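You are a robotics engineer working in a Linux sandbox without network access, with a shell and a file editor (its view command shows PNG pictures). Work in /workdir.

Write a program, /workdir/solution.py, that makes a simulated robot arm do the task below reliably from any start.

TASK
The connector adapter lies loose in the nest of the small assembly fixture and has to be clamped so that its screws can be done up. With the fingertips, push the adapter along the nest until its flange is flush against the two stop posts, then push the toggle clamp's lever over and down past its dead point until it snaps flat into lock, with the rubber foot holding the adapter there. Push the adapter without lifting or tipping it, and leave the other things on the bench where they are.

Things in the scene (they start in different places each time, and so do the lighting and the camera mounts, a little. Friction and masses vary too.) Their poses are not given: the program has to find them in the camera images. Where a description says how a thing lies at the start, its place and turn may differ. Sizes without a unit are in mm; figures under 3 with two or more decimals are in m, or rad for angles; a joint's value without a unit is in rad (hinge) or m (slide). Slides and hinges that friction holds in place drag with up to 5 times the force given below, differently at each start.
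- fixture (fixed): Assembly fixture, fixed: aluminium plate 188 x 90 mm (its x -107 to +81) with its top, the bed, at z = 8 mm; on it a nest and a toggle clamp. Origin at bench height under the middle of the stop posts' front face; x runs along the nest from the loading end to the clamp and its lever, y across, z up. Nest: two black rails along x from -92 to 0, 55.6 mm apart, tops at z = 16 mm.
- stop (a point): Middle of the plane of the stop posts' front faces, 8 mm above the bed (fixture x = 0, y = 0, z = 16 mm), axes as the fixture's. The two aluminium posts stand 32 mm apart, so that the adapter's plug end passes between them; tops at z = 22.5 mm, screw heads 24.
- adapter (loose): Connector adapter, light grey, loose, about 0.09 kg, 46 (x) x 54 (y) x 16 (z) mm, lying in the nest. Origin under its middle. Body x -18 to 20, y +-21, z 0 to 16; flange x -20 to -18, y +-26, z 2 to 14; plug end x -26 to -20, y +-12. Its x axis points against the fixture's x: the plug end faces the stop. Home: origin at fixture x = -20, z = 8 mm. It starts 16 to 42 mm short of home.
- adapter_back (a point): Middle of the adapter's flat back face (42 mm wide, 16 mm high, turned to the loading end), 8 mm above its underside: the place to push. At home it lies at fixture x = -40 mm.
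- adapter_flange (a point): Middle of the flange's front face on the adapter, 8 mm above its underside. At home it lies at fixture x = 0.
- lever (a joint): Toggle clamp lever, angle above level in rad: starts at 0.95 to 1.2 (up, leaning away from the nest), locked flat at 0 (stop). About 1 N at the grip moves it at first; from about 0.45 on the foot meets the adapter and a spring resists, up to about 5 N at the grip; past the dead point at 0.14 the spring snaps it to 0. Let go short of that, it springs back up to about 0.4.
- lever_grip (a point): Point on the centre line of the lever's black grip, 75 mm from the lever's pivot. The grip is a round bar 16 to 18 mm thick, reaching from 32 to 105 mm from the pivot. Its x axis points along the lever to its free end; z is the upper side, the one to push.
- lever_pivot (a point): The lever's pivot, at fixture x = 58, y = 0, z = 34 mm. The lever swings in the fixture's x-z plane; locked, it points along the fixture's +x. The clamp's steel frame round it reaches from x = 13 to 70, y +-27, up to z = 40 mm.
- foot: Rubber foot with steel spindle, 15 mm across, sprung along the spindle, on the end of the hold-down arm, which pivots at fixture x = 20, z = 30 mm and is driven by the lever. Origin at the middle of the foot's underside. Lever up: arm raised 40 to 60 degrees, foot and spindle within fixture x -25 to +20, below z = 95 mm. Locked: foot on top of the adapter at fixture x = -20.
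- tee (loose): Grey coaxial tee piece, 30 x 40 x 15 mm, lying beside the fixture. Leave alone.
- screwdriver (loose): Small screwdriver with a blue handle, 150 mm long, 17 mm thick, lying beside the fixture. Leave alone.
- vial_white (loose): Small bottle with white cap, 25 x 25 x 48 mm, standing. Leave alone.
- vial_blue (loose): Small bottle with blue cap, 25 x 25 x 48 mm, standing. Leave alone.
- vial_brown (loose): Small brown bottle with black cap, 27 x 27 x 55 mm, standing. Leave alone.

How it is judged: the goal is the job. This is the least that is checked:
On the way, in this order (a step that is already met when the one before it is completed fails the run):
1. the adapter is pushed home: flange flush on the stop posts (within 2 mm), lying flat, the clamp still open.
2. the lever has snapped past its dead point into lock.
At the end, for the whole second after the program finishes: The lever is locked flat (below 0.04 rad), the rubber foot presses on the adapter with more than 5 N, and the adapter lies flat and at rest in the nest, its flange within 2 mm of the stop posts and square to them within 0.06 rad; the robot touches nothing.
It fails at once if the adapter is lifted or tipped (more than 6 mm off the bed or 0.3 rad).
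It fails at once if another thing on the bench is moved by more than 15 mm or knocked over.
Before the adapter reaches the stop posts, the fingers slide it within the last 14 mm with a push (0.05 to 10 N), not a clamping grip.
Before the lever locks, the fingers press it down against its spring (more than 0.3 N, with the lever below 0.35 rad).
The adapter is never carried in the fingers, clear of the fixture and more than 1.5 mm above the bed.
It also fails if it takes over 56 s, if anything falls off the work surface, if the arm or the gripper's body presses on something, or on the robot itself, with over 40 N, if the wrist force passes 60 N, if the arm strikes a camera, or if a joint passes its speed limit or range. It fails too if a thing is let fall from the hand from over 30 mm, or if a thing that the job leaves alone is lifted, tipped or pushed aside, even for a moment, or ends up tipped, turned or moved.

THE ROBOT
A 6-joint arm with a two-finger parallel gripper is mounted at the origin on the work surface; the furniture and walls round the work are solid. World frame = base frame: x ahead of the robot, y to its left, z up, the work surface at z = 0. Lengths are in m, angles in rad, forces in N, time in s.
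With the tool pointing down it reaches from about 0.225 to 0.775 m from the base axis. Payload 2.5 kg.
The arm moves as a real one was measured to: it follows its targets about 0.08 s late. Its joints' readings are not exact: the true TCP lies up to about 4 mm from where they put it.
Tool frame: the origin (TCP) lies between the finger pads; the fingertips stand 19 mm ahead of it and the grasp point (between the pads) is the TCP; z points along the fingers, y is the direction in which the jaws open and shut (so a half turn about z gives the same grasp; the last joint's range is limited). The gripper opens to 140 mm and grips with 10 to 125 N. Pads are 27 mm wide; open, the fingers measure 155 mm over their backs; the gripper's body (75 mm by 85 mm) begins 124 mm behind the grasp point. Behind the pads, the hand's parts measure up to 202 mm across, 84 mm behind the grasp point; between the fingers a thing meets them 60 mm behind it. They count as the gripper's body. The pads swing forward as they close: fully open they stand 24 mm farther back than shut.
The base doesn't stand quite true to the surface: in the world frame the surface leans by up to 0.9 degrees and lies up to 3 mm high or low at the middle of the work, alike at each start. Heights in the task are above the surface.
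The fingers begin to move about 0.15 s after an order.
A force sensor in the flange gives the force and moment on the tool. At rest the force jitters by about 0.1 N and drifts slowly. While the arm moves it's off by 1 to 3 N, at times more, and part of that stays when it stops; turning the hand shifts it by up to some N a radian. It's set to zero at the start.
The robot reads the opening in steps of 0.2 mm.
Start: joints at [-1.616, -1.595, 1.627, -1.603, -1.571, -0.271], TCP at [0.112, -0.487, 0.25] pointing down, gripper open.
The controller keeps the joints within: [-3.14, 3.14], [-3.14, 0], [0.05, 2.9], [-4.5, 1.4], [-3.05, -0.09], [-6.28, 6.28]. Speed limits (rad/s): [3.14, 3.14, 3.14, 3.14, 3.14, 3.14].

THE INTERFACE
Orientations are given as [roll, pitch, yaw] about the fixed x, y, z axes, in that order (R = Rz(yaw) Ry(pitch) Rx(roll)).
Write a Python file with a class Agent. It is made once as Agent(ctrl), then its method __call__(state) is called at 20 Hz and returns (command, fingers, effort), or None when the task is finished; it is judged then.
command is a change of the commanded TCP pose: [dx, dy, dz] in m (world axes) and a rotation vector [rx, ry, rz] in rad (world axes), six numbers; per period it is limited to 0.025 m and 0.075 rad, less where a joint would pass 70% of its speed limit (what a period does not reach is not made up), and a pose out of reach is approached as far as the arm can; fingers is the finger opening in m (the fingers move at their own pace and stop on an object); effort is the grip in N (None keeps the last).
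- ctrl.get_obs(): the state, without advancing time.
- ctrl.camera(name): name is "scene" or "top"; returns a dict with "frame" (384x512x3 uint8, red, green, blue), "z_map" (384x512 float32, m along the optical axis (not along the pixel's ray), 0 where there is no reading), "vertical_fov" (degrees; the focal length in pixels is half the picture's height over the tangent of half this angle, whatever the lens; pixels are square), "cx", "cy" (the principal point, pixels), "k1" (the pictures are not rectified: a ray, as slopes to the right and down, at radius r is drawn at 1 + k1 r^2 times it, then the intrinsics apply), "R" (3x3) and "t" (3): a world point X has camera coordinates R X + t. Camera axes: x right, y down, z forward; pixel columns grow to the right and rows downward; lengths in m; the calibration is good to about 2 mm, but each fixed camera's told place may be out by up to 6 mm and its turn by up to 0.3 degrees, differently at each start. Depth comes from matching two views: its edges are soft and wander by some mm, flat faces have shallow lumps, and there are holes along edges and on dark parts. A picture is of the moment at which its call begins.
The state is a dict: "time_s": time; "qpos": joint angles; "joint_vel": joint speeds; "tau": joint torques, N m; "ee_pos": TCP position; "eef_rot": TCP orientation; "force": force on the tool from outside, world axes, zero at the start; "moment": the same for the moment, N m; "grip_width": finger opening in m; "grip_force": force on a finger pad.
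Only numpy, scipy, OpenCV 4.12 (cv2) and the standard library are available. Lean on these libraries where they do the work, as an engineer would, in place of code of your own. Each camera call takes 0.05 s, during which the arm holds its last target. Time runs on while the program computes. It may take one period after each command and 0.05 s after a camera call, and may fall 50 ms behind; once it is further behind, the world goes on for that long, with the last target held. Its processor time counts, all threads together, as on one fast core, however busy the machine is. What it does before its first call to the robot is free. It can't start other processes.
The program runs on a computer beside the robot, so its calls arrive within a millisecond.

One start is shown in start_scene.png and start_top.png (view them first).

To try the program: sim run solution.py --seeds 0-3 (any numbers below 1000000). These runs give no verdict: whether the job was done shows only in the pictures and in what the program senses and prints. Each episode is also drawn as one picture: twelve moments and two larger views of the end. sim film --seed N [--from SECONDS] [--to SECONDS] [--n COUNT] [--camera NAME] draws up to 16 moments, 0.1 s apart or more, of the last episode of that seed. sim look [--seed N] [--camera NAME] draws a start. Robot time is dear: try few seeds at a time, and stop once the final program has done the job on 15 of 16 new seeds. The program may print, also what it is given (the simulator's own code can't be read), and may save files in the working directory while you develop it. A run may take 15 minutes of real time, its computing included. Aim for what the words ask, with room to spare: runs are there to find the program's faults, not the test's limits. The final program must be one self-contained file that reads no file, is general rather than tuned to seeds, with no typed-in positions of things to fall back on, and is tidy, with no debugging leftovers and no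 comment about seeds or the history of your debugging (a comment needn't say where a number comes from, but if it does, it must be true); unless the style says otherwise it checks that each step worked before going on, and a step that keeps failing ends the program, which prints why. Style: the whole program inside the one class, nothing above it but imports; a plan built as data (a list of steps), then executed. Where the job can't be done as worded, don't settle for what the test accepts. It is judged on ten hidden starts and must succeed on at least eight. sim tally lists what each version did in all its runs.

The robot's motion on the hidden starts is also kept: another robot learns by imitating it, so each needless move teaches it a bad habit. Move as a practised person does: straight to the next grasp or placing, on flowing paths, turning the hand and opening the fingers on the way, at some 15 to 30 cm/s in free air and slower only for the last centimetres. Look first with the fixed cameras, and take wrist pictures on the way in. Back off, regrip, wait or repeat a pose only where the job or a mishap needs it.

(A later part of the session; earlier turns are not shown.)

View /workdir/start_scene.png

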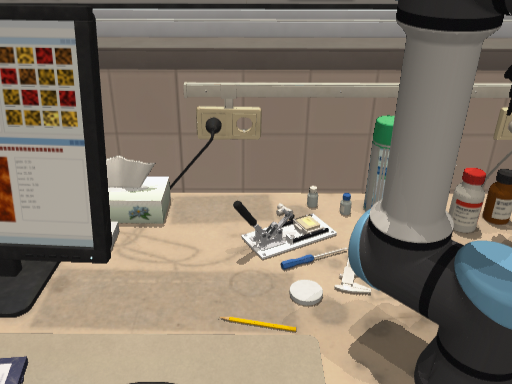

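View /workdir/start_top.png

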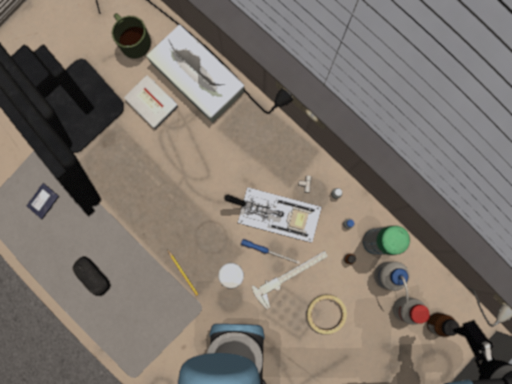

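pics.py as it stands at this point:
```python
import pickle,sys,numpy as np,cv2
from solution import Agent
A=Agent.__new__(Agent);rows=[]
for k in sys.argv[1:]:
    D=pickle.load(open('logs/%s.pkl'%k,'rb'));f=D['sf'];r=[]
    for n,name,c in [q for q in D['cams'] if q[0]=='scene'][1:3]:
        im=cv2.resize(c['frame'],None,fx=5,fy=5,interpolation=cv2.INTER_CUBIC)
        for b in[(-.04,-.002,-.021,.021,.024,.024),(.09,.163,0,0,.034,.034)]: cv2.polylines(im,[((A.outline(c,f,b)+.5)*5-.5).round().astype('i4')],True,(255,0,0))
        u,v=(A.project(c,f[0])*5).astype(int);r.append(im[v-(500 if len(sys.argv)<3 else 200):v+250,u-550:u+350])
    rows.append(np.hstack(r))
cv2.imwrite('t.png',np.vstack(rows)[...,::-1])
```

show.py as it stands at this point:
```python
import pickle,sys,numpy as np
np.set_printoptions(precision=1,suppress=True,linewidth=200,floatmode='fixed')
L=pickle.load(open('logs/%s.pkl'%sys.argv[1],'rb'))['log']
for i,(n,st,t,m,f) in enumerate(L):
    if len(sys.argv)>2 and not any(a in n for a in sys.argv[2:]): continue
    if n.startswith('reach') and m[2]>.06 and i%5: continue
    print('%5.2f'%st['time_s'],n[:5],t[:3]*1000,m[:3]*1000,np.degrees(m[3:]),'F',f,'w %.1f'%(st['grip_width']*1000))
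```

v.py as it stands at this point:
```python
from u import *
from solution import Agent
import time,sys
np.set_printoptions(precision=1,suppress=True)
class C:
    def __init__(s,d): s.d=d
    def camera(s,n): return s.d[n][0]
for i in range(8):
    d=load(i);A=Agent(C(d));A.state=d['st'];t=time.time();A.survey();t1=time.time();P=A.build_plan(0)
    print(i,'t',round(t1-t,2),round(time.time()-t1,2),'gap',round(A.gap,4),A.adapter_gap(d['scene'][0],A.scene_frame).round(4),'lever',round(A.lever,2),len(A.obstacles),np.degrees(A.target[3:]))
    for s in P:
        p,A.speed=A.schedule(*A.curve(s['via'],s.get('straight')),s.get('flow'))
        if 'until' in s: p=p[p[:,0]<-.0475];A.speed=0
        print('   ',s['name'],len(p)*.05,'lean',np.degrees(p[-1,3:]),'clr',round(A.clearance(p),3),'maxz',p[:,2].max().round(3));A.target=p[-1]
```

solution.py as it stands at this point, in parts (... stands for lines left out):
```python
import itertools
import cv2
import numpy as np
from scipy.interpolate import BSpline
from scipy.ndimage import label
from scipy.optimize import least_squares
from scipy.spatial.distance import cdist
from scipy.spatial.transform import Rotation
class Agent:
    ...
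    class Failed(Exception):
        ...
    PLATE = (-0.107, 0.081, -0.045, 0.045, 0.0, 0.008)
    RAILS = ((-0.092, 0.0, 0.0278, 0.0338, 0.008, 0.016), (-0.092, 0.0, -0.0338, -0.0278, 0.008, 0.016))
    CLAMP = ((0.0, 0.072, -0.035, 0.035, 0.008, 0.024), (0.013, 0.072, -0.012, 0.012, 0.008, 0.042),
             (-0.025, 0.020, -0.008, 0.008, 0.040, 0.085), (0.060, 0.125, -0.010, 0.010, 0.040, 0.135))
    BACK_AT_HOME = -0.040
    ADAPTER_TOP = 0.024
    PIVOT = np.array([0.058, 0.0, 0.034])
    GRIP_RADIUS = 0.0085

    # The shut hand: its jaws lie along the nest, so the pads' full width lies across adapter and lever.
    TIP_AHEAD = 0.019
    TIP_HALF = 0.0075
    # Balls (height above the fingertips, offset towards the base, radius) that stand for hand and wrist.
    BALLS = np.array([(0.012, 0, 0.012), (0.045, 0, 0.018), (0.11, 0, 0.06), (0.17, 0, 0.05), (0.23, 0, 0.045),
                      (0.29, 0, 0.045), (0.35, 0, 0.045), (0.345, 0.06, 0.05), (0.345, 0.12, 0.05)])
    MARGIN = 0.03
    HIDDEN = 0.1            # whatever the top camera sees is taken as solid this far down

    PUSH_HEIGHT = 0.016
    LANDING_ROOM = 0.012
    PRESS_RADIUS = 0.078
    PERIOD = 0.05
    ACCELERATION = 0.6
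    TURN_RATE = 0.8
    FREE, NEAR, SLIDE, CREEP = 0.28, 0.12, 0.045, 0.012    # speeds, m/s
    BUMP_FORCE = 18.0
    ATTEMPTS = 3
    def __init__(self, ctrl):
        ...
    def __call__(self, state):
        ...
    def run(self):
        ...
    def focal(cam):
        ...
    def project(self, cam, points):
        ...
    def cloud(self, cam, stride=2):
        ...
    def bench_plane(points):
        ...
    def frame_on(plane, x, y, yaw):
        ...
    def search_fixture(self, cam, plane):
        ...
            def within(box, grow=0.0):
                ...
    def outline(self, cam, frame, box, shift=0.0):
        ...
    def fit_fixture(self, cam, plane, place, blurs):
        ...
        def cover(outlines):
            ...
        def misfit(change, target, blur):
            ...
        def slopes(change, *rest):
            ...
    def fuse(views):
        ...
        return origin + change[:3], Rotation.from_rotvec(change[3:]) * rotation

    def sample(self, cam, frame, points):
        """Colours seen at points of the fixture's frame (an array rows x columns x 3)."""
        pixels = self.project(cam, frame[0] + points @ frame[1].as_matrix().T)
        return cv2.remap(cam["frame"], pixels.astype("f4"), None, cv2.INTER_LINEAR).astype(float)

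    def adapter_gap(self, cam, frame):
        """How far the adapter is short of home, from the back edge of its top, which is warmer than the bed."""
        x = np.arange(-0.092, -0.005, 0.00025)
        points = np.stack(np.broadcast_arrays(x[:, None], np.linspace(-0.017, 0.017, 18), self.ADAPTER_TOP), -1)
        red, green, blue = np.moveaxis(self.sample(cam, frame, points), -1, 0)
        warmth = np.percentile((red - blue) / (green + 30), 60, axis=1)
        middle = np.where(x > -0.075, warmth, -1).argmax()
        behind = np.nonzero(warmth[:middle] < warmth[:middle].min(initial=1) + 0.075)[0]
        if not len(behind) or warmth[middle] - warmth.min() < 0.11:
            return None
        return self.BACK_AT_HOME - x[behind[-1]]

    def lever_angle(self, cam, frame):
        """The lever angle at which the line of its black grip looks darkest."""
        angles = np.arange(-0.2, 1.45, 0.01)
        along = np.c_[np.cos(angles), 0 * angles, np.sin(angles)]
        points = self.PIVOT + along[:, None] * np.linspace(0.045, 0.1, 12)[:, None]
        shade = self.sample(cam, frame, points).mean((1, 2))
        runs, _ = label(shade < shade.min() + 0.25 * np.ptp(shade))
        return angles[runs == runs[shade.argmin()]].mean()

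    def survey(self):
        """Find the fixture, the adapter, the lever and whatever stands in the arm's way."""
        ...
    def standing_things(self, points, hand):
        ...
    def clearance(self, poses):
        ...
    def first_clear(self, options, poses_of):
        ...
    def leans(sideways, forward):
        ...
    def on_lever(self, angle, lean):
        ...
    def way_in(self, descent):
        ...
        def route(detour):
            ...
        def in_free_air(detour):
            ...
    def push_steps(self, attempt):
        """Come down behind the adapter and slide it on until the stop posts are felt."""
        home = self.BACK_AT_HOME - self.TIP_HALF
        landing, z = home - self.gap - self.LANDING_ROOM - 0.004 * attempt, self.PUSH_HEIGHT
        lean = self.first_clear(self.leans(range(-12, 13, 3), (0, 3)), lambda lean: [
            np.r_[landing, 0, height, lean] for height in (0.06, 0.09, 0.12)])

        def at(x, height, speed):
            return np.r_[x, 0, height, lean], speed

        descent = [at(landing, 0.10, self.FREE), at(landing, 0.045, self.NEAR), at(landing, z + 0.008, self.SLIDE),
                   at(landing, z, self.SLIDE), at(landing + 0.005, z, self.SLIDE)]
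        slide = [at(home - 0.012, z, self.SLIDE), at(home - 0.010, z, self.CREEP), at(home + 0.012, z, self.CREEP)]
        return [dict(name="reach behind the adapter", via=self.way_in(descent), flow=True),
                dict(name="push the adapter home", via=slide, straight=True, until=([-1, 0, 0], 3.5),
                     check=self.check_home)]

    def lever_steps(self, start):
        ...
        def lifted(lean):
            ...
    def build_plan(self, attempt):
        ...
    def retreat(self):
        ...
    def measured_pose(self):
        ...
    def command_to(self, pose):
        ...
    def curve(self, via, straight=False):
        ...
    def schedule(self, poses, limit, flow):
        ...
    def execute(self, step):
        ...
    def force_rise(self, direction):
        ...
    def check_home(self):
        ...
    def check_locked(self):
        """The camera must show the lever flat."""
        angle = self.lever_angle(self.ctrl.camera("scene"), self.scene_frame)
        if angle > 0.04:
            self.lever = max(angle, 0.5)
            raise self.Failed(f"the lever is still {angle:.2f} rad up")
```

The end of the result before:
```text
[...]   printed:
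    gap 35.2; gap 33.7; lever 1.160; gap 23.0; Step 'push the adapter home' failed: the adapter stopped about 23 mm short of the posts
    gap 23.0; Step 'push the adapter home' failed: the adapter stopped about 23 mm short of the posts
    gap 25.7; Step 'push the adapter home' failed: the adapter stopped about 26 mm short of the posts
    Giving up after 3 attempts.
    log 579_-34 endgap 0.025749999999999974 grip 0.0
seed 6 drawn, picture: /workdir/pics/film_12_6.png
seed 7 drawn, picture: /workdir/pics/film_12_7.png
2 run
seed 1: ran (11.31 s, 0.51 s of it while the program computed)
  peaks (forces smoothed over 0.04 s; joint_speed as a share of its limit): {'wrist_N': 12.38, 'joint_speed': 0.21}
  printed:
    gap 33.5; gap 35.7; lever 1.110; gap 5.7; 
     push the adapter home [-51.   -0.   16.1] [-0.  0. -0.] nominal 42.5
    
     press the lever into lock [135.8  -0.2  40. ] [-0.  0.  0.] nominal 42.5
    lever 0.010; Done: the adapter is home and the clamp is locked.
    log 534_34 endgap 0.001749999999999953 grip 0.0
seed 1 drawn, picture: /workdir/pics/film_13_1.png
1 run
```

```bash
cd /workdir; python3 pics.py 538_103 579_-34 534_34; python3 show.py 579_-34 push | head -40 | tail -20;python3 show.py 538_103 push press swing| tail -130
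```

View /workdir/t.png

View /workdir/pics/film_12_6.png

```text
 4.80 push  [-53.9   0.0  16.0] [-55.4   0.0  16.0] [-9.0  3.0  0.0] F [0.7 3.8 0.5] w -0.0
 4.85 push  [-53.3   0.0  16.0] [-54.8   0.0  16.0] [-9.0  3.0 -0.0] F [1.0 3.3 0.1] w -0.0
 4.90 push  [-52.7   0.0  16.0] [-54.2   0.0  16.0] [-9.0  3.0 -0.0] F [0.5 3.4 0.2] w -0.0
 4.95 push  [-52.1   0.0  16.0] [-53.6   0.0  16.0] [-9.0  3.0 -0.0] F [ 0.7  3.1 -0.1] w -0.0
 5.00 push  [-51.5   0.0  16.0] [-53.0   0.0  16.0] [-9.0  3.0 -0.0] F [0.6 3.3 0.5] w -0.0
 5.05 push  [-50.9   0.0  16.0] [-52.4  -0.0  16.0] [-9.0  3.0 -0.0] F [0.6 3.4 0.2] w -0.0
 5.10 push  [-50.3   0.0  16.0] [-51.8   0.0  16.0] [-9.0  3.0 -0.0] F [1.1 3.6 0.3] w -0.0
 5.15 push  [-49.7   0.0  16.0] [-51.2  -0.0  16.0] [-9.0  3.0 -0.0] F [0.3 3.2 0.1] w -0.0
 5.20 push  [-49.1   0.0  16.0] [-50.7  -0.0  16.0] [-9.0  3.0 -0.0] F [-1.6  3.5  0.1] w -0.0
 5.25 push  [-50.4  -0.0  16.0] [-50.4  -0.0  16.0] [-9.0  3.1 -0.0] F [-4.7  3.5  0.2] w -0.0
 7.50 push  [-79.3   0.0  16.0] [-84.2   0.1  17.0] [-6.0  3.0 -0.0] F [ 0.5  3.7 -0.5] w -0.0
 7.55 push  [-77.1   0.0  16.0] [-82.3   0.1  16.2] [-6.0  3.0 -0.0] F [ 0.1  3.4 -0.4] w -0.0
 7.60 push  [-74.8   0.0  16.0] [-80.2   0.1  15.9] [-6.0  3.0 -0.0] F [1.4 3.1 0.2] w -0.0
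 7.65 push  [-72.6   0.0  16.0] [-78.0   0.0  15.9] [-6.0  3.0 -0.0] F [ 1.4  2.5 -0.6] w -0.0
 7.70 push  [-70.4   0.0  16.0] [-75.7   0.0  16.0] [-6.0  3.0 -0.0] F [1.3 3.3 0.3] w -0.0
 7.75 push  [-68.2   0.0  16.0] [-73.5  -0.0  16.0] [-6.0  3.0 -0.0] F [ 1.3  3.1 -0.7] w -0.0
 7.80 push  [-66.0   0.0  16.0] [-71.3  -0.0  16.0] [-6.0  3.0 -0.0] F [1.3 3.0 0.4] w -0.0
 7.85 push  [-63.7   0.0  16.0] [-69.1   0.0  16.0] [-6.0  3.0 -0.0] F [ 1.3  2.8 -0.6] w -0.0
 7.90 push  [-61.5   0.0  16.0] [-66.8  -0.0  16.0] [-6.0  3.0 -0.0] F [ 0.9  3.5 -0.4] w -0.0
 7.95 push  [-59.3   0.0  16.0] [-64.6  -0.0  16.0] [-6.0  3.0  0.0] F [ 0.8  3.7 -0.1] w -0.0
 4.17 push  [-68.5   0.0  16.0] [-73.5   0.1  17.0] [ 0.0  0.0 -0.0] F [-2.1  5.6 -0.6] w 0.0
 4.22 push  [-66.3   0.0  16.0] [-71.6   0.1  16.2] [ 0.0 -0.0 -0.0] F [-2.4  4.9  0.1] w 0.0
 4.28 push  [-64.1   0.0  16.0] [-69.4   0.1  16.0] [ 0.0 -0.0 -0.0] F [-1.7  5.6  0.1] w 0.0
 4.33 push  [-61.8   0.0  16.0] [-67.2   0.0  16.0] [ 0.0 -0.0 -0.0] F [-2.1  5.9  0.2] w -0.0
 4.38 push  [-59.6   0.0  16.0] [-65.0   0.0  16.0] [ 0.0  0.0 -0.0] F [-1.6  5.5 -0.2] w -0.0
 4.42 push  [-58.0   0.0  16.0] [-62.8   0.0  16.0] [ 0.0  0.0 -0.0] F [-1.9  6.0 -0.1] w -0.0
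 4.47 push  [-57.3   0.0  16.0] [-60.6   0.0  16.0] [0.0 0.0 0.0] F [-2.7  5.6 -0.7] w -0.0
 4.53 push  [-56.7   0.0  16.0] [-58.8   0.0  16.0] [ 0.0 -0.0  0.0] F [-2.7  5.8  0.1] w -0.0
 4.58 push  [-56.1   0.0  16.0] [-57.7   0.0  16.0] [0.0 0.0 0.0] F [-2.6  5.5  0.1] w -0.0
 4.62 push  [-55.5   0.0  16.0] [-57.0   0.0  16.0] [0.0 0.0 0.0] F [-2.6  5.7  0.0] w -0.0
 4.67 push  [-54.9   0.0  16.0] [-56.4   0.0  16.0] [0.0 0.0 0.0] F [-2.7  5.8  0.3] w -0.0
 4.72 push  [-54.3   0.0  16.0] [-55.8   0.0  16.0] [0.0 0.0 0.0] F [-2.5  5.9 -0.3] w -0.0
 4.78 push  [-53.7   0.0  16.0] [-55.2   0.0  16.0] [0.0 0.0 0.0] F [-2.6  6.0  0.2] w -0.0
 4.83 push  [-53.1   0.0  16.0] [-54.6   0.0  16.0] [0.0 0.0 0.0] F [-2.1  6.0 -0.3] w -0.0
 4.88 push  [-52.6   0.0  16.0] [-54.0   0.0  16.0] [0.0 0.0 0.0] F [-2.2  5.9 -0.4] w -0.0
 4.92 push  [-52.0   0.0  16.0] [-53.4   0.0  16.0] [0.0 0.0 0.0] F [-2.3  5.8 -0.4] w -0.0
 4.97 push  [-51.4   0.0  16.0] [-52.8   0.0  16.0] [ 0.0  0.0 -0.0] F [-2.7  6.2 -0.3] w -0.0
 5.03 push  [-50.8   0.0  16.0] [-52.2   0.0  16.0] [ 0.0  0.0 -0.0] F [-2.3  6.4  0.1] w -0.0
 5.08 push  [-50.2   0.0  16.0] [-51.6   0.0  16.0] [ 0.0  0.0 -0.0] F [-2.5  5.9 -0.3] w -0.0
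 5.12 push  [-49.6   0.0  16.0] [-51.1   0.0  16.0] [ 0.0  0.0 -0.0] F [-3.9  6.1 -0.5] w -0.0
 5.17 push  [-50.8   0.0  16.0] [-50.8   0.0  16.0] [ 0.0  0.0 -0.0] F [-7.0  6.4  0.1] w -0.0
 5.22 swing [-51.6   0.0  16.5] [-50.8   0.0  16.0] [ 0.0  0.1 -0.0] F [-7.9  6.9  0.2] w -0.0
 5.33 swing [-53.2   0.0  17.8] [-51.2   0.0  16.0] [ 0.0  0.1 -0.0] F [-4.1  6.2 -0.7] w -0.0
 5.38 swing [-55.5   0.0  20.7] [-51.5   0.1  16.4] [ 0.0  0.1 -0.0] F [-1.6  5.9 -0.5] w -0.0
 5.42 swing [-57.7   0.0  25.4] [-52.7   0.2  17.4] [ 0.0  0.0 -0.0] F [-1.4  5.6 -0.6] w -0.0
 5.47 swing [-59.4   0.0  31.8] [-54.6   0.2  19.7] [0.0 0.0 0.0] F [-2.1  5.1 -0.6] w -0.0
 5.53 swing [-60.6   0.0  39.9] [-56.7   0.3  23.7] [0.1 0.0 0.0] F [-1.7  5.7 -0.2] w -0.0
 5.58 swing [-61.3   0.0  49.5] [-58.6   0.3  29.3] [ 0.1 -0.0 -0.0] F [-3.0  5.0 -0.1] w -0.0
 5.62 swing [-61.5   0.0  60.6] [-60.0   0.3  36.7] [ 0.1 -0.0 -0.0] F [-2.0  5.5 -0.5] w -0.0
 5.67 swing [-61.5   0.0  73.0] [-60.9   0.2  45.7] [ 0.1 -0.1 -0.0] F [-1.2  5.3  0.2] w -0.0
 5.72 swing [-61.3   0.0  84.6] [-61.3   0.2  56.2] [ 0.1 -0.2 -0.0] F [-1.1  6.1 -0.1] w -0.0
 5.78 swing [-60.4   0.0  94.7] [-61.4   0.1  68.0] [ 0.1 -0.4 -0.0] F [-2.7  6.9  0.3] w -0.0
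 5.83 swing [-58.7   0.0 103.2] [-61.2  -0.1  79.7] [ 0.2 -0.6  0.0] F [-2.4  6.8  0.5] w -0.0
 5.88 swing [-56.0   0.0 109.9] [-60.6  -0.3  90.4] [ 0.2 -0.9 -0.0] F [-1.7  5.1  0.9] w -0.0
 5.92 swing [-52.6   0.0 115.0] [-59.2  -0.3  99.6] [ 0.3 -1.2 -0.0] F [-2.0  6.1  1.5] w -0.0
 5.97 swing [-48.2   0.0 119.0] [-56.8  -0.3 107.0] [ 0.4 -1.5 -0.0] F [-1.3  5.8  1.1] w 0.0
 6.03 swing [-42.1   0.0 122.1] [-53.8  -0.3 112.9] [ 0.5 -1.9 -0.0] F [-2.9  5.9  0.5] w -0.0
 6.08 swing [-34.2   0.0 124.4] [-49.7  -0.3 117.4] [ 0.6 -2.3 -0.0] F [-2.6  6.3  1.9] w -0.0
 6.12 swing [-24.5   0.0 125.7] [-44.2  -0.2 120.8] [ 0.8 -2.8 -0.0] F [-3.1  5.9  1.1] w 0.0
 6.17 swing [-13.3   0.0 126.1] [-37.0  -0.2 123.5] [ 1.0 -3.3 -0.0] F [-3.1  5.9  0.2] w 0.0
 6.22 swing [ -0.6   0.0 125.4] [-28.0  -0.2 125.1] [ 1.2 -4.0 -0.0] F [-2.6  6.5  1.7] w 0.0
 6.28 swing [ 12.2   0.0 124.1] [-17.5  -0.3 125.8] [ 1.4 -4.7 -0.0] F [-2.8  5.9  2.2] w 0.0
 6.33 swing [ 24.2   0.0 122.3] [ -5.5  -0.3 125.6] [ 1.6 -5.4 -0.0] F [-1.6  5.9  0.4] w 0.0
 6.38 swing [ 34.9   0.0 120.4] [  7.0  -0.3 124.6] [ 1.8 -6.2 -0.0] F [-1.4  6.4  0.8] w 0.0
 6.42 swing [ 44.4   0.0 118.4] [ 19.1  -0.2 123.1] [ 2.1 -7.0  0.0] F [0.1 5.7 1.2] w 0.0
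 6.47 swing [ 52.5   0.0 116.6] [ 30.3  -0.1 121.2] [ 2.3 -7.7  0.0] F [-0.8  6.1  0.0] w 0.0
 6.53 swing [ 59.3   0.0 114.9] [ 40.3  -0.1 119.2] [ 2.5 -8.3  0.0] F [-1.7  6.7 -0.2] w 0.0
 6.58 swing [ 65.1   0.0 113.5] [ 48.9  -0.0 117.3] [ 2.7 -8.9  0.0] F [-1.5  5.3  0.2] w 0.0
 6.62 swing [ 70.3   0.0 112.4] [ 56.3   0.0 115.5] [ 2.8 -9.3  0.0] F [-2.8  6.2 -0.2] w 0.0
 6.67 swing [ 75.2   0.0 111.3] [ 62.6   0.0 114.0] [ 2.9 -9.6  0.0] F [-1.8  5.7  0.3] w 0.0
 6.72 swing [ 80.0   0.0 110.0] [ 68.1   0.0 112.8] [ 3.0 -9.9  0.0] F [-0.7  5.1  0.7] w 0.0
 6.78 swing [ 84.7   0.0 108.5] [ 73.1  -0.0 111.7] [  3.0 -10.0  -0.0] F [-1.6  5.4  1.2] w 0.0
 6.83 swing [ 89.3   0.0 106.6] [ 78.0  -0.1 110.5] [  3.0 -10.0  -0.0] F [-2.0  5.4  1.3] w 0.0
 6.88 swing [ 93.8   0.0 104.4] [ 82.6  -0.1 109.0] [  3.0 -10.0  -0.0] F [-3.8  5.4  1.0] w -0.0
 6.92 swing [ 98.1   0.0 102.0] [ 87.2  -0.1 107.2] [  3.0 -10.0  -0.0] F [-3.6  5.3  1.3] w -0.0
 6.97 swing [102.3   0.0  99.3] [ 91.7  -0.1 105.2] [  3.0 -10.0  -0.0] F [-3.5  5.8  1.4] w -0.0
 7.03 swing [106.3   0.0  96.3] [ 96.1  -0.1 102.9] [  3.0 -10.0  -0.0] F [-3.4  6.5  1.2] w -0.0
 7.08 swing [110.1   0.0  93.1] [100.4  -0.1 100.3] [  3.0 -10.0  -0.0] F [-3.1  6.6  1.0] w -0.0
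 7.12 swing [113.7   0.0  89.6] [104.4  -0.1  97.4] [  3.0 -10.0  -0.0] F [-3.4  5.8  1.8] w -0.0
 7.17 swing [117.0   0.0  86.0] [108.3  -0.1  94.3] [  3.0 -10.0  -0.0] F [-3.9  5.6  1.7] w -0.0
 7.22 swing [120.1   0.0  82.2] [112.0  -0.1  91.0] [  3.0 -10.0  -0.0] F [-3.1  5.7  0.7] w -0.0
 7.28 swing [122.8   0.0  78.3] [115.4  -0.1  87.4] [  3.0 -10.0  -0.0] F [-3.4  5.3  1.4] w -0.0
 7.33 swing [125.2   0.0  74.6] [118.6  -0.1  83.7] [  3.0 -10.0  -0.0] F [-2.7  5.7  1.8] w -0.0
 7.38 swing [127.1   0.0  71.1] [121.5  -0.1  79.9] [  3.0 -10.0  -0.0] F [-2.5  5.5  1.8] w -0.0
 7.42 swing [128.7   0.0  67.8] [124.1  -0.1  76.2] [  3.0 -10.0   0.0] F [-1.3  5.1  2.1] w -0.0
 7.47 swing [130.1   0.0  64.7] [126.2  -0.1  72.6] [  3.0 -10.0   0.0] F [-2.6  5.0  1.8] w -0.0
 7.53 swing [131.2   0.0  61.9] [128.0  -0.1  69.3] [  3.0 -10.0   0.0] F [-2.6  5.3  2.5] w -0.0
 7.58 swing [132.1   0.0  59.4] [129.5  -0.2  66.2] [  3.0 -10.0   0.0] F [-2.6  5.6  3.6] w 0.0
 7.62 swing [132.8   0.0  57.2] [130.8  -0.2  63.3] [  3.0 -10.0   0.0] F [-1.3  5.2  4.0] w 0.0
 7.67 swing [133.4   0.0  55.4] [131.8  -0.2  60.7] [  3.0 -10.0   0.0] F [-0.7  5.2  3.9] w 0.0
 7.72 swing [133.8   0.0  53.8] [132.7  -0.2  58.5] [  3.0 -10.0   0.0] F [-0.2  5.6  4.6] w 0.0
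 7.78 swing [134.2   0.0  52.6] [133.4  -0.2  56.5] [  3.0 -10.0   0.0] F [-0.3  5.3  3.9] w 0.0
 7.83 swing [134.5   0.0  51.6] [133.9  -0.2  54.8] [  3.0 -10.0   0.0] F [0.1 5.5 3.7] w 0.0
 7.88 swing [134.7   0.0  50.8] [134.3  -0.2  53.4] [  3.0 -10.0   0.0] F [0.6 5.8 4.0] w 0.0
 7.92 swing [134.9   0.0  50.1] [134.6  -0.1  52.3] [  3.0 -10.0   0.0] F [-0.0  5.2  3.5] w 0.0
 7.97 press [134.9   0.0  49.5] [134.9  -0.1  51.4] [  3.0 -10.0   0.0] F [-0.3  6.0  3.6] w -0.0
 8.03 press [135.0   0.0  48.9] [135.0  -0.1  50.7] [  3.0 -10.0   0.0] F [-0.4  5.8  3.4] w -0.0
 8.07 press [135.1   0.0  48.4] [135.2  -0.1  50.0] [  3.0 -10.0   0.0] F [-0.4  5.8  3.3] w -0.0
 8.12 press [135.1   0.0  47.8] [135.3  -0.1  49.4] [  3.0 -10.0   0.0] F [-0.2  6.0  3.4] w -0.0
 8.18 press [135.2   0.0  47.2] [135.3  -0.1  48.8] [  3.0 -10.0   0.0] F [-0.3  5.8  3.2] w -0.0
 8.22 press [135.3   0.0  46.6] [135.4  -0.1  48.2] [  3.0 -10.0   0.0] F [-0.5  5.8  2.8] w -0.0
 8.28 press [135.3   0.0  46.0] [135.4  -0.1  47.6] [  3.0 -10.0   0.0] F [-0.3  5.6  2.5] w -0.0
 8.32 press [135.4   0.0  45.4] [135.5  -0.1  47.0] [  3.0 -10.0   0.0] F [-0.4  5.8  2.6] w -0.0
 8.38 press [135.5   0.0  44.8] [135.5  -0.1  46.4] [  3.0 -10.0   0.0] F [-0.6  5.9  2.3] w -0.0
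 8.43 press [135.5   0.0  44.3] [135.6  -0.1  45.8] [  3.0 -10.0   0.0] F [0.0 5.9 2.2] w -0.0
 8.47 press [135.6   0.0  43.7] [135.6  -0.1  45.2] [  3.0 -10.0   0.0] F [-0.3  5.9  2.1] w -0.0
 8.53 press [135.7   0.0  43.1] [135.7  -0.1  44.6] [  3.0 -10.0   0.0] F [-0.5  5.9  1.9] w -0.0
 8.57 press [135.7   0.0  42.5] [135.7  -0.1  44.0] [  3.0 -10.0   0.0] F [-0.6  5.9  1.9] w -0.0
 8.62 press [135.8   0.0  41.9] [135.8  -0.1  43.4] [  3.0 -10.0   0.0] F [-0.9  5.8  1.9] w -0.0
 8.68 press [135.9   0.0  41.3] [135.8  -0.0  42.8] [  3.0 -10.0   0.0] F [-0.9  5.6  1.4] w -0.0
 8.72 press [135.9   0.0  40.7] [135.8  -0.0  42.2] [  3.0 -10.0   0.0] F [-1.1  5.7  1.5] w -0.0
 8.78 press [136.0   0.0  40.2] [135.9  -0.0  41.6] [  3.0 -10.0   0.0] F [-1.4  5.8  1.9] w -0.0
 8.82 press [136.1   0.0  39.6] [135.9  -0.0  41.0] [  3.0 -10.0   0.0] F [-1.2  6.0  1.1] w -0.0
 8.88 press [136.2   0.0  39.0] [136.0  -0.0  40.4] [  3.0 -10.0   0.0] F [-1.6  6.1  1.3] w -0.0
 8.93 press [136.2   0.0  38.4] [136.1  -0.0  39.8] [  3.0 -10.0   0.0] F [-1.6  6.1  1.2] w -0.0
 8.97 press [136.3   0.0  37.8] [136.1  -0.0  39.2] [  3.0 -10.0   0.0] F [-1.2  5.7  1.0] w -0.0
 9.03 press [136.4   0.0  37.2] [136.2  -0.0  38.6] [  3.0 -10.0   0.0] F [-1.1  5.4  1.4] w -0.0
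 9.07 press [136.4   0.0  36.6] [136.3  -0.0  38.1] [  3.0 -10.0   0.0] F [-2.0  5.6  3.2] w -0.0
 9.12 press [136.3  -0.1  37.6] [136.3  -0.1  37.6] [  3.0 -10.0   0.0] F [-3.1  7.0  7.0] w 0.0
```

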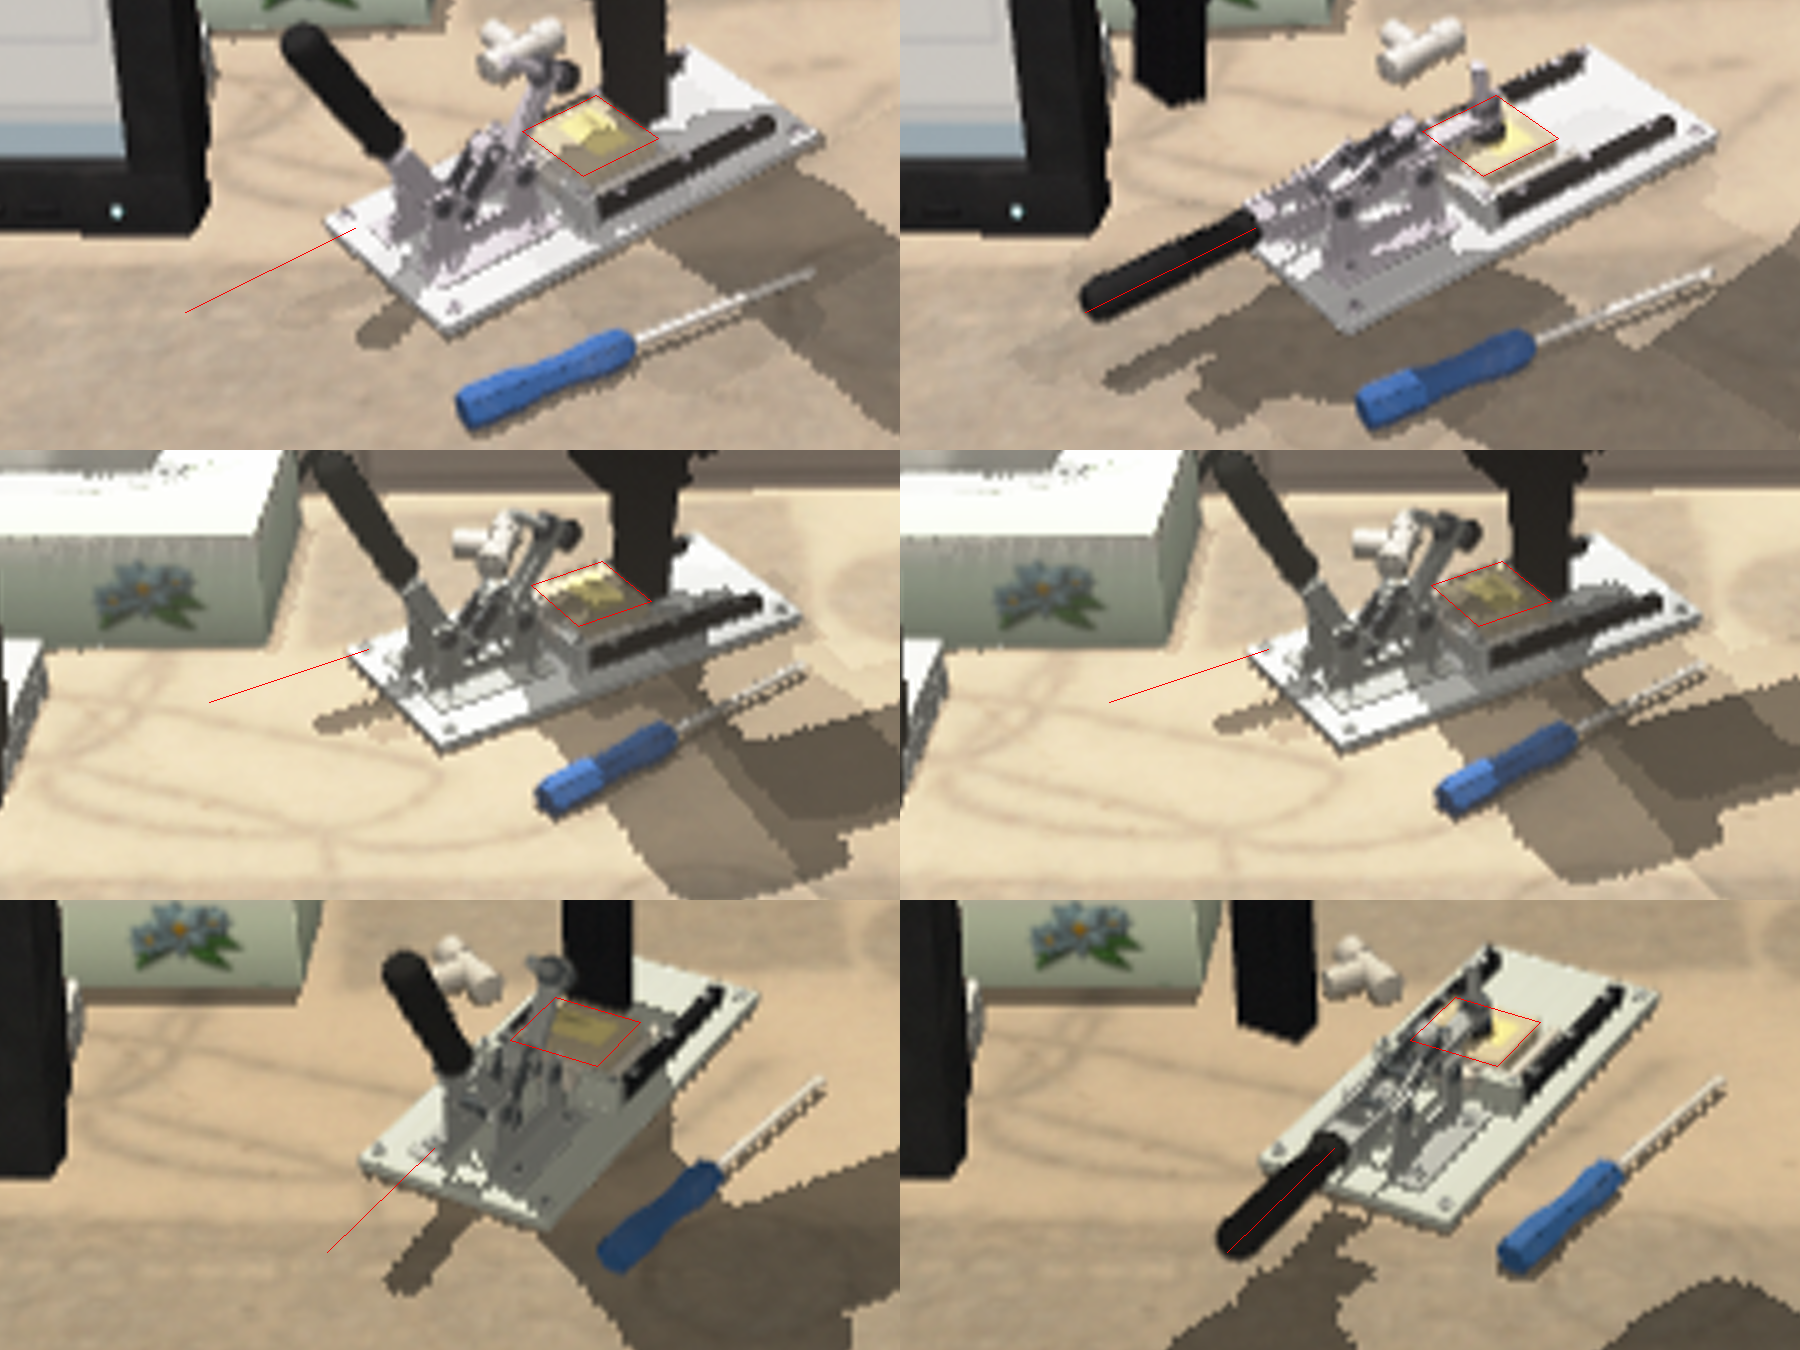

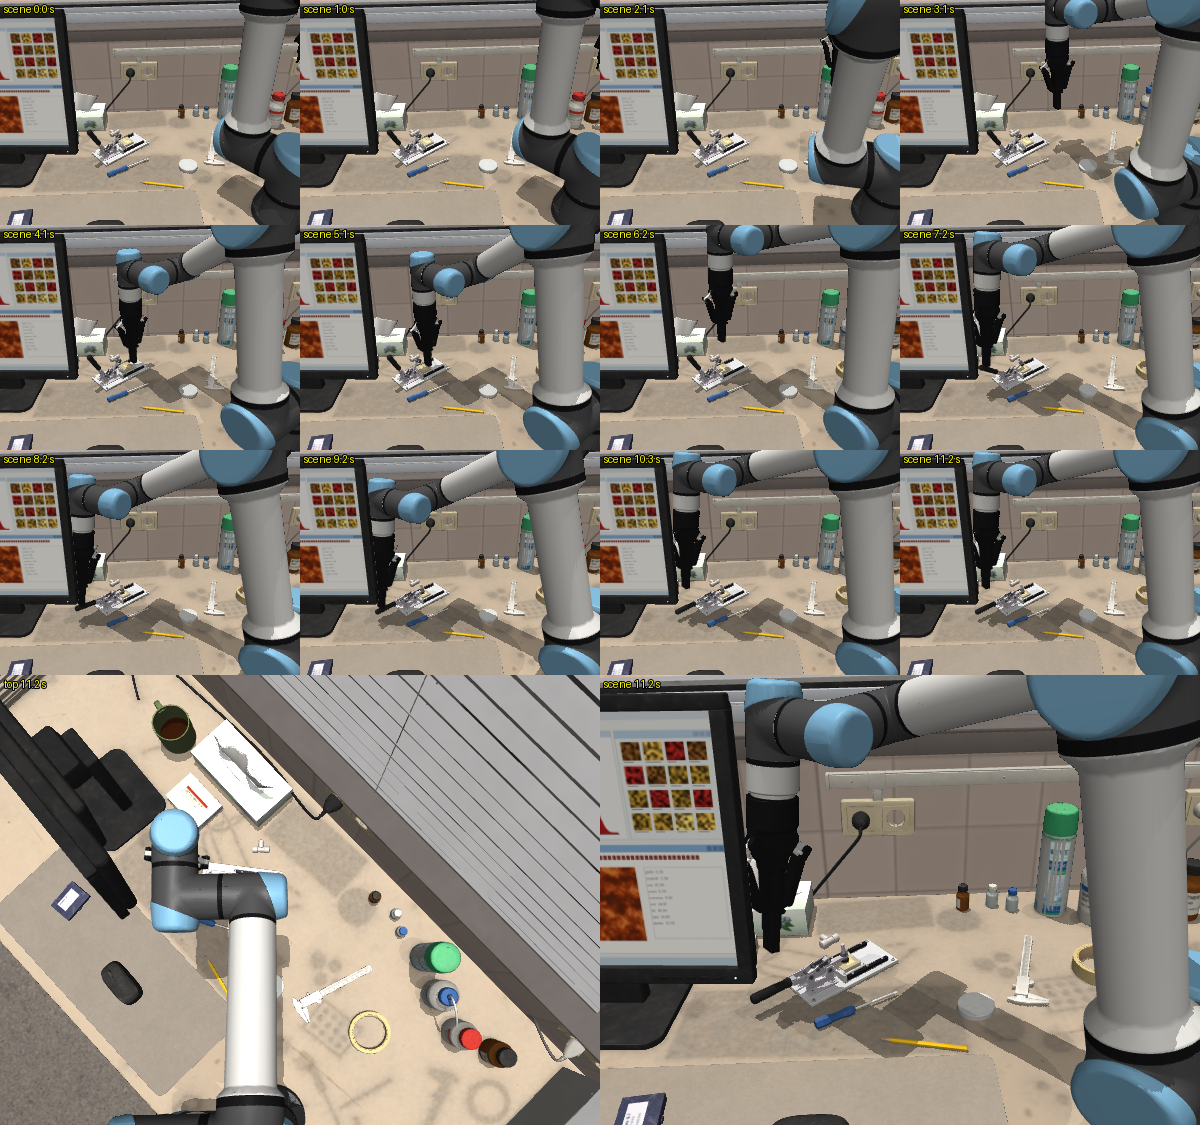

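```bash
cd /workdir; python3 - <<'E'
s=open('solution.py').read()
a=s.index('    def adapter_gap'); b=s.index('    def lever_angle')
s=s[:a]+'''    def adapter_gap(self, cam, frame):
        """How far the adapter is short of home, or None if it is not seen.

        Its top is warmer in colour than the bed, which marks its back edge. Black parts don't count.
        """
        x = np.arange(-0.092, -0.005, 0.00025)
        points = np.stack(np.broadcast_arrays(x[:, None], np.linspace(-0.017, 0.017, 18), self.ADAPTER_TOP), -1)
        red, green, blue = np.moveaxis(self.sample(cam, frame, points), -1, 0)
        warmth = (red - blue) / (green + 30)
        bed = np.percentile(warmth[green >= np.median(green)], 5)
        warmth = np.percentile((warmth - bed) * np.clip((green - 55) / 25, 0, 1), 60, axis=1)
        middle = np.where(x > -0.075, warmth, -1).argmax()
        behind = np.nonzero(warmth[:middle] < 0.09)[0]
        if not len(behind) or warmth[middle] < 0.12:
            return None
        return self.BACK_AT_HOME - x[behind[-1]]

'''+s[b:]
open('solution.py','w').write(s)
E
cat > v4.py <<'E'
import pickle,glob,numpy as np,cv2,itertools
from scipy.spatial.transform import Rotation as Ro
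from scipy.optimize import minimize
from solution import Agent
A=Agent.__new__(Agent);ims=[]
for fn in sorted(glob.glob('logs/*.pkl')):
    D=pickle.load(open(fn,'rb'));f=D['sf'];cs=[q for q in D['cams'] if q[0]=='scene']
    print(fn,[(q[1][:5],(lambda g:g and round(float(g)*1000,1))(A.adapter_gap(q[2],f))) for q in cs],end=' ')
    if cs[-1][1]!='lift off': print();continue
    c=cs[-1][2];L=D['log'];m=L[-1][3];pr=[l for l in L if l[0][:5] in('press','seat')][-1][2]
    dz=A.on_lever(0,pr[3:])[2]-pr[2]
    g=c['frame'].mean(2);uv=A.project(c,f[0]+f[1].apply(m[:3])).astype(int);l,t=uv[0]-14,uv[1]-14
    T=np.clip((110-g[t:t+28,l:l+28])/60,0,1)
    def hull(p,h=.0085):
        P=Ro.from_rotvec(m[3:]).apply(list(itertools.product((-h,h),(-.0135,.0135),(0,.07))))+m[:3]+[p[0]*1e-3,p[1]*1e-3,dz]
        return cv2.convexHull(A.project(c,f[0]+f[1].apply(P)).astype('f4'))[:,0]
    def cost(p,h):
        cv=np.zeros((224,224),'u1');cv2.fillConvexPoly(cv,(((hull(p,h)-[l,t]+.5)*8-.5)*16).astype('i4'),255,8,4)
        return ((cv2.resize(cv,(28,28),interpolation=cv2.INTER_AREA)/255-T)**2).sum()
    r=min((cost((a,b),h),a,b,h) for a in np.arange(-8,8.1,1) for b in np.arange(-14,14.1,1) for h in(.0065,.0075,.009,.0105))
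    print('dz',round(dz*1000,1),'dx,dy,h',np.array(r[1:]))
    im=cv2.resize(c['frame'][t:t+28,l:l+28],None,fx=10,fy=10,interpolation=0);cv2.polylines(im,[((hull(r[1:3],r[3])-[l,t]+.5)*10).astype('i4')],True,(255,0,0));ims.append(im)
ims+=[ims[0]*0]*(-len(ims)%7)
cv2.imwrite('t.png',np.vstack([np.hstack(ims[i:i+7]) for i in range(0,len(ims),7)])[...,::-1])
E
python3 v4.py; python3 v.py | grep gap
```

View /workdir/t.png

```text
logs/481_-13.pkl [('', 39.7), ('push ', 1.2), ('seat', -1.5), ('lift ', -21.3)] dz 2.4 dx,dy,h [ 2.0e+00 -7.0e+00  6.5e-03]
logs/534_34.pkl [('', 35.5), ('push ', 1.7), ('lift ', 1.2)] dz 2.5 dx,dy,h [ 1.     -6.      0.0065]
logs/538_103.pkl [('', 16.0), ('push ', 1.0), ('lift ', -0.0)] dz 6.2 dx,dy,h [ 2.     -5.      0.0065]
logs/579_-34.pkl [('', 33.5), ('push ', -0.0), ('push ', -0.5), ('push ', 0.2)] 
0 t 0.53 0.04 gap 0.0215 0.0215 lever 1.11 4284 [  0.1  -0.9 -56.3]
Traceback (most recent call last):
  File "/workdir/v.py", line 14, in <module>
    print('   ',s['name'],len(p)*.05,'lean',np.degrees(p[-1,3:]),'clr',round(A.clearance(p),3),'maxz',p[:,2].max().round(3));A.target=p[-1]
                                                       ~^^^^^^^
IndexError: index -1 is out of bounds for axis 0 with size 0
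```

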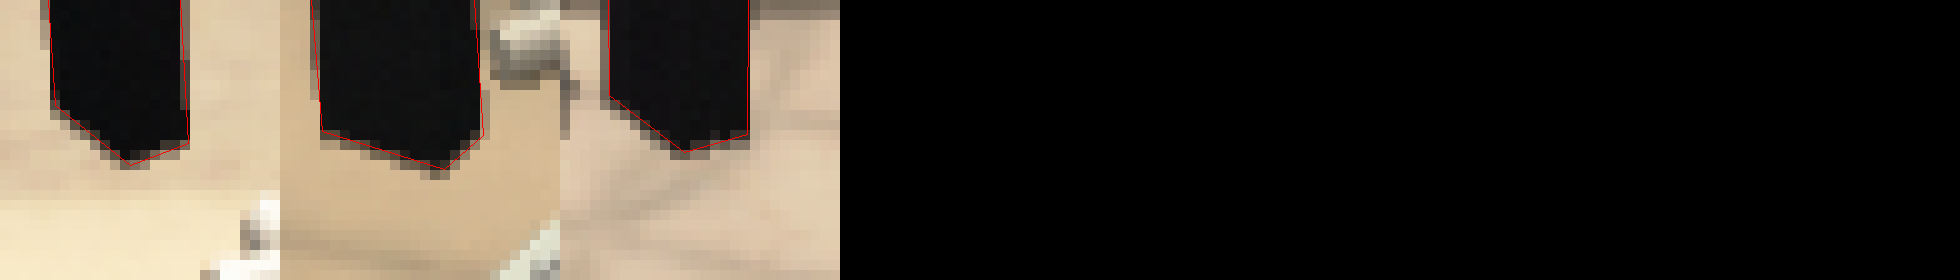

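```bash
cd /workdir; python3 - <<'E'
s=open('solution.py').read()
s=s.replace("PUSH_HEIGHT = 0.016","PUSH_HEIGHT = 0.014")
s=s.replace("    TIP_HALF = 0.0075\n","    TIP_HALF = 0.0075\n    PAD_HALF = 0.0135\n")
s=s.replace("        landing, z = home - self.gap - self.LANDING_ROOM - 0.004 * attempt, self.PUSH_HEIGHT\n","        landing = home - self.gap - self.LANDING_ROOM - 0.004 * attempt\n")
s=s.replace("for height in (0.06, 0.09, 0.12)])\n","for height in (0.06, 0.09, 0.12)])\n        z = self.PUSH_HEIGHT + self.PAD_HALF * abs(np.sin(lean[0]))\n")
s=s.replace("if angle > 0.04:","if angle > 0.055:")
open('solution.py','w').write(s)
E
sed -i "s/if 'until' in s:/if s['name'].startswith('push'):/" v.py; python3 v.py | grep gap
cat solution.py tail.py > dev.py; sim run dev.py --seeds 7-11 | grep -v drawn; python3 v4.py
```

```text
0 t 0.5 0.04 gap 0.0215 0.0215 lever 1.11 4284 [  0.1  -0.9 -56.3]
1 t 0.49 0.01 gap 0.0357 0.0357 lever 1.12 4112 [ -0.3  -0.8 -93.8]
2 t 0.5 0.01 gap 0.0292 0.0285 lever 1.05 4264 [  0.   -0.8 -59.6]
3 t 0.47 0.01 gap 0.0392 0.0392 lever 1.14 4277 [  0.   -1.1 -79.3]
4 t 0.5 0.02 gap 0.0277 0.0267 lever 1.16 4189 [  0.2  -0.9 -59.2]
5 t 0.5 0.01 gap 0.0415 0.0397 lever 0.99 4341 [  0.1  -1.1 -67.3]
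6 t 0.5 0.01 gap 0.0162 0.0162 lever 1.14 4283 [  0.   -0.9 -71.2]
7 t 0.5 0.02 gap 0.0347 0.0337 lever 1.17 4302 [  0.2  -0.8 -64.8]
seed 7: ran (11.15 s, 0.5 s of it while the program computed)
  peaks (forces smoothed over 0.04 s; joint_speed as a share of its limit): {'wrist_N': 11.45, 'joint_speed': 0.23}
  printed:
    gap 34.7; gap 33.5; lever 1.160; gap -0.3; 
     push the adapter home [-50.4  -0.   16.2] [-9.  3. -0.] nominal 42.9
    
     press the lever into lock [135.9  -0.2  40.1] [-0.  0. -0.] nominal 42.5
    lever 0.005; Done: the adapter is home and the clamp is locked.
    log 579_-34 endgap 0.00024999999999995165 grip 0.0
seed 8: ran (11.77 s, 0.53 s of it while the program computed)
  peaks (forces smoothed over 0.04 s; joint_speed as a share of its limit): {'wrist_N': 7.33, 'joint_speed': 0.22}
  printed:
    gap 21.0; gap 20.5; lever 0.995; gap 0.7; 
     push the adapter home [-47.9   0.   14. ] [ 0.  0. -0.] nominal 42.5
    
     press the lever into lock [136.7  -0.2  38.8] [  3. -30.   0.] nominal 46.3
    lever 0.015; Done: the adapter is home and the clamp is locked.
    log 565_131 endgap 0.0007499999999999521 grip 0.0
seed 9: ran (10.49 s, 0.54 s of it while the program computed)
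  peaks (forces smoothed over 0.04 s; joint_speed as a share of its limit): {'wrist_N': 14.19, 'joint_speed': 0.25}
  printed:
    gap 23.7; gap 22.7; lever 0.995; gap 2.7; 
     push the adapter home [-52.8  -0.   17. ] [-12.   3.  -0.] nominal 42.9
    
     press the lever into lock [135.7  -0.2  40. ] [-0.  0.  0.] nominal 42.5
    lever 0.010; Done: the adapter is home and the clamp is locked.
    log 482_-116 endgap -0.0010000000000000495 grip 0.0
seed 10: ran (10.7 s, 0.5 s of it while the program computed)
  peaks (forces smoothed over 0.04 s; joint_speed as a share of its limit): {'wrist_N': 11.97, 'joint_speed': 0.23}
  printed:
    gap 28.5; gap 30.0; lever 1.070; gap 1.5; 
     push the adapter home [-50.9   0.   14.8] [-3.  3. -0.] nominal 42.9
    
     press the lever into lock [135.8  -0.2  40.1] [-0.  0. -0.] nominal 42.5
    lever 0.035; Done: the adapter is home and the clamp is locked.
    log 504_-105 endgap 0.0012499999999999525 grip 0.0
seed 11: ran (10.95 s, 0.5 s of it while the program computed)
  peaks (forces smoothed over 0.04 s; joint_speed as a share of its limit): {'wrist_N': 12.04, 'joint_speed': 0.22}
  printed:
    gap 39.5; gap 40.2; lever 1.205; gap 2.7; 
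     push the adapter home [-47.6  -0.1  14.1] [-0.  0. -0.] nominal 42.5
    
     press the lever into lock [135.6  -0.3  42.4] [-0.  0. -0.] nominal 42.5
    lever 0.035; Done: the adapter is home and the clamp is locked.
    log 474_-83 endgap 0.0024999999999999536 grip 0.0
5 run
logs/474_-83.pkl [('', 40.2), ('push ', 2.7), ('lift ', 2.5)] dz 0.1 dx,dy,h [-2.     -1.      0.0075]
logs/481_-13.pkl [('', 39.7), ('push ', 1.2), ('seat', -1.5), ('lift ', -21.3)] dz 2.4 dx,dy,h [ 2.0e+00 -7.0e+00  6.5e-03]
logs/482_-116.pkl [('', 22.7), ('push ', 2.7), ('lift ', -1.0)] dz 2.5 dx,dy,h [ 5.     -5.      0.0065]
logs/504_-105.pkl [('', 30.0), ('push ', 1.5), ('lift ', 1.2)] dz 2.4 dx,dy,h [ 2.     -7.      0.0075]
logs/534_34.pkl [('', 35.5), ('push ', 1.7), ('lift ', 1.2)] dz 2.5 dx,dy,h [ 1.     -6.      0.0065]
logs/538_103.pkl [('', 16.0), ('push ', 1.0), ('lift ', -0.0)] dz 6.2 dx,dy,h [ 2.     -5.      0.0065]
logs/565_131.pkl [('', 20.5), ('push ', 0.7), ('lift ', 0.7)] dz 7.5 dx,dy,h [ 8.     -4.      0.0105]
logs/579_-34.pkl [('', 33.5), ('push ', -0.3), ('lift ', 0.2)] dz 2.4 dx,dy,h [ 2.     -1.      0.0065]
```

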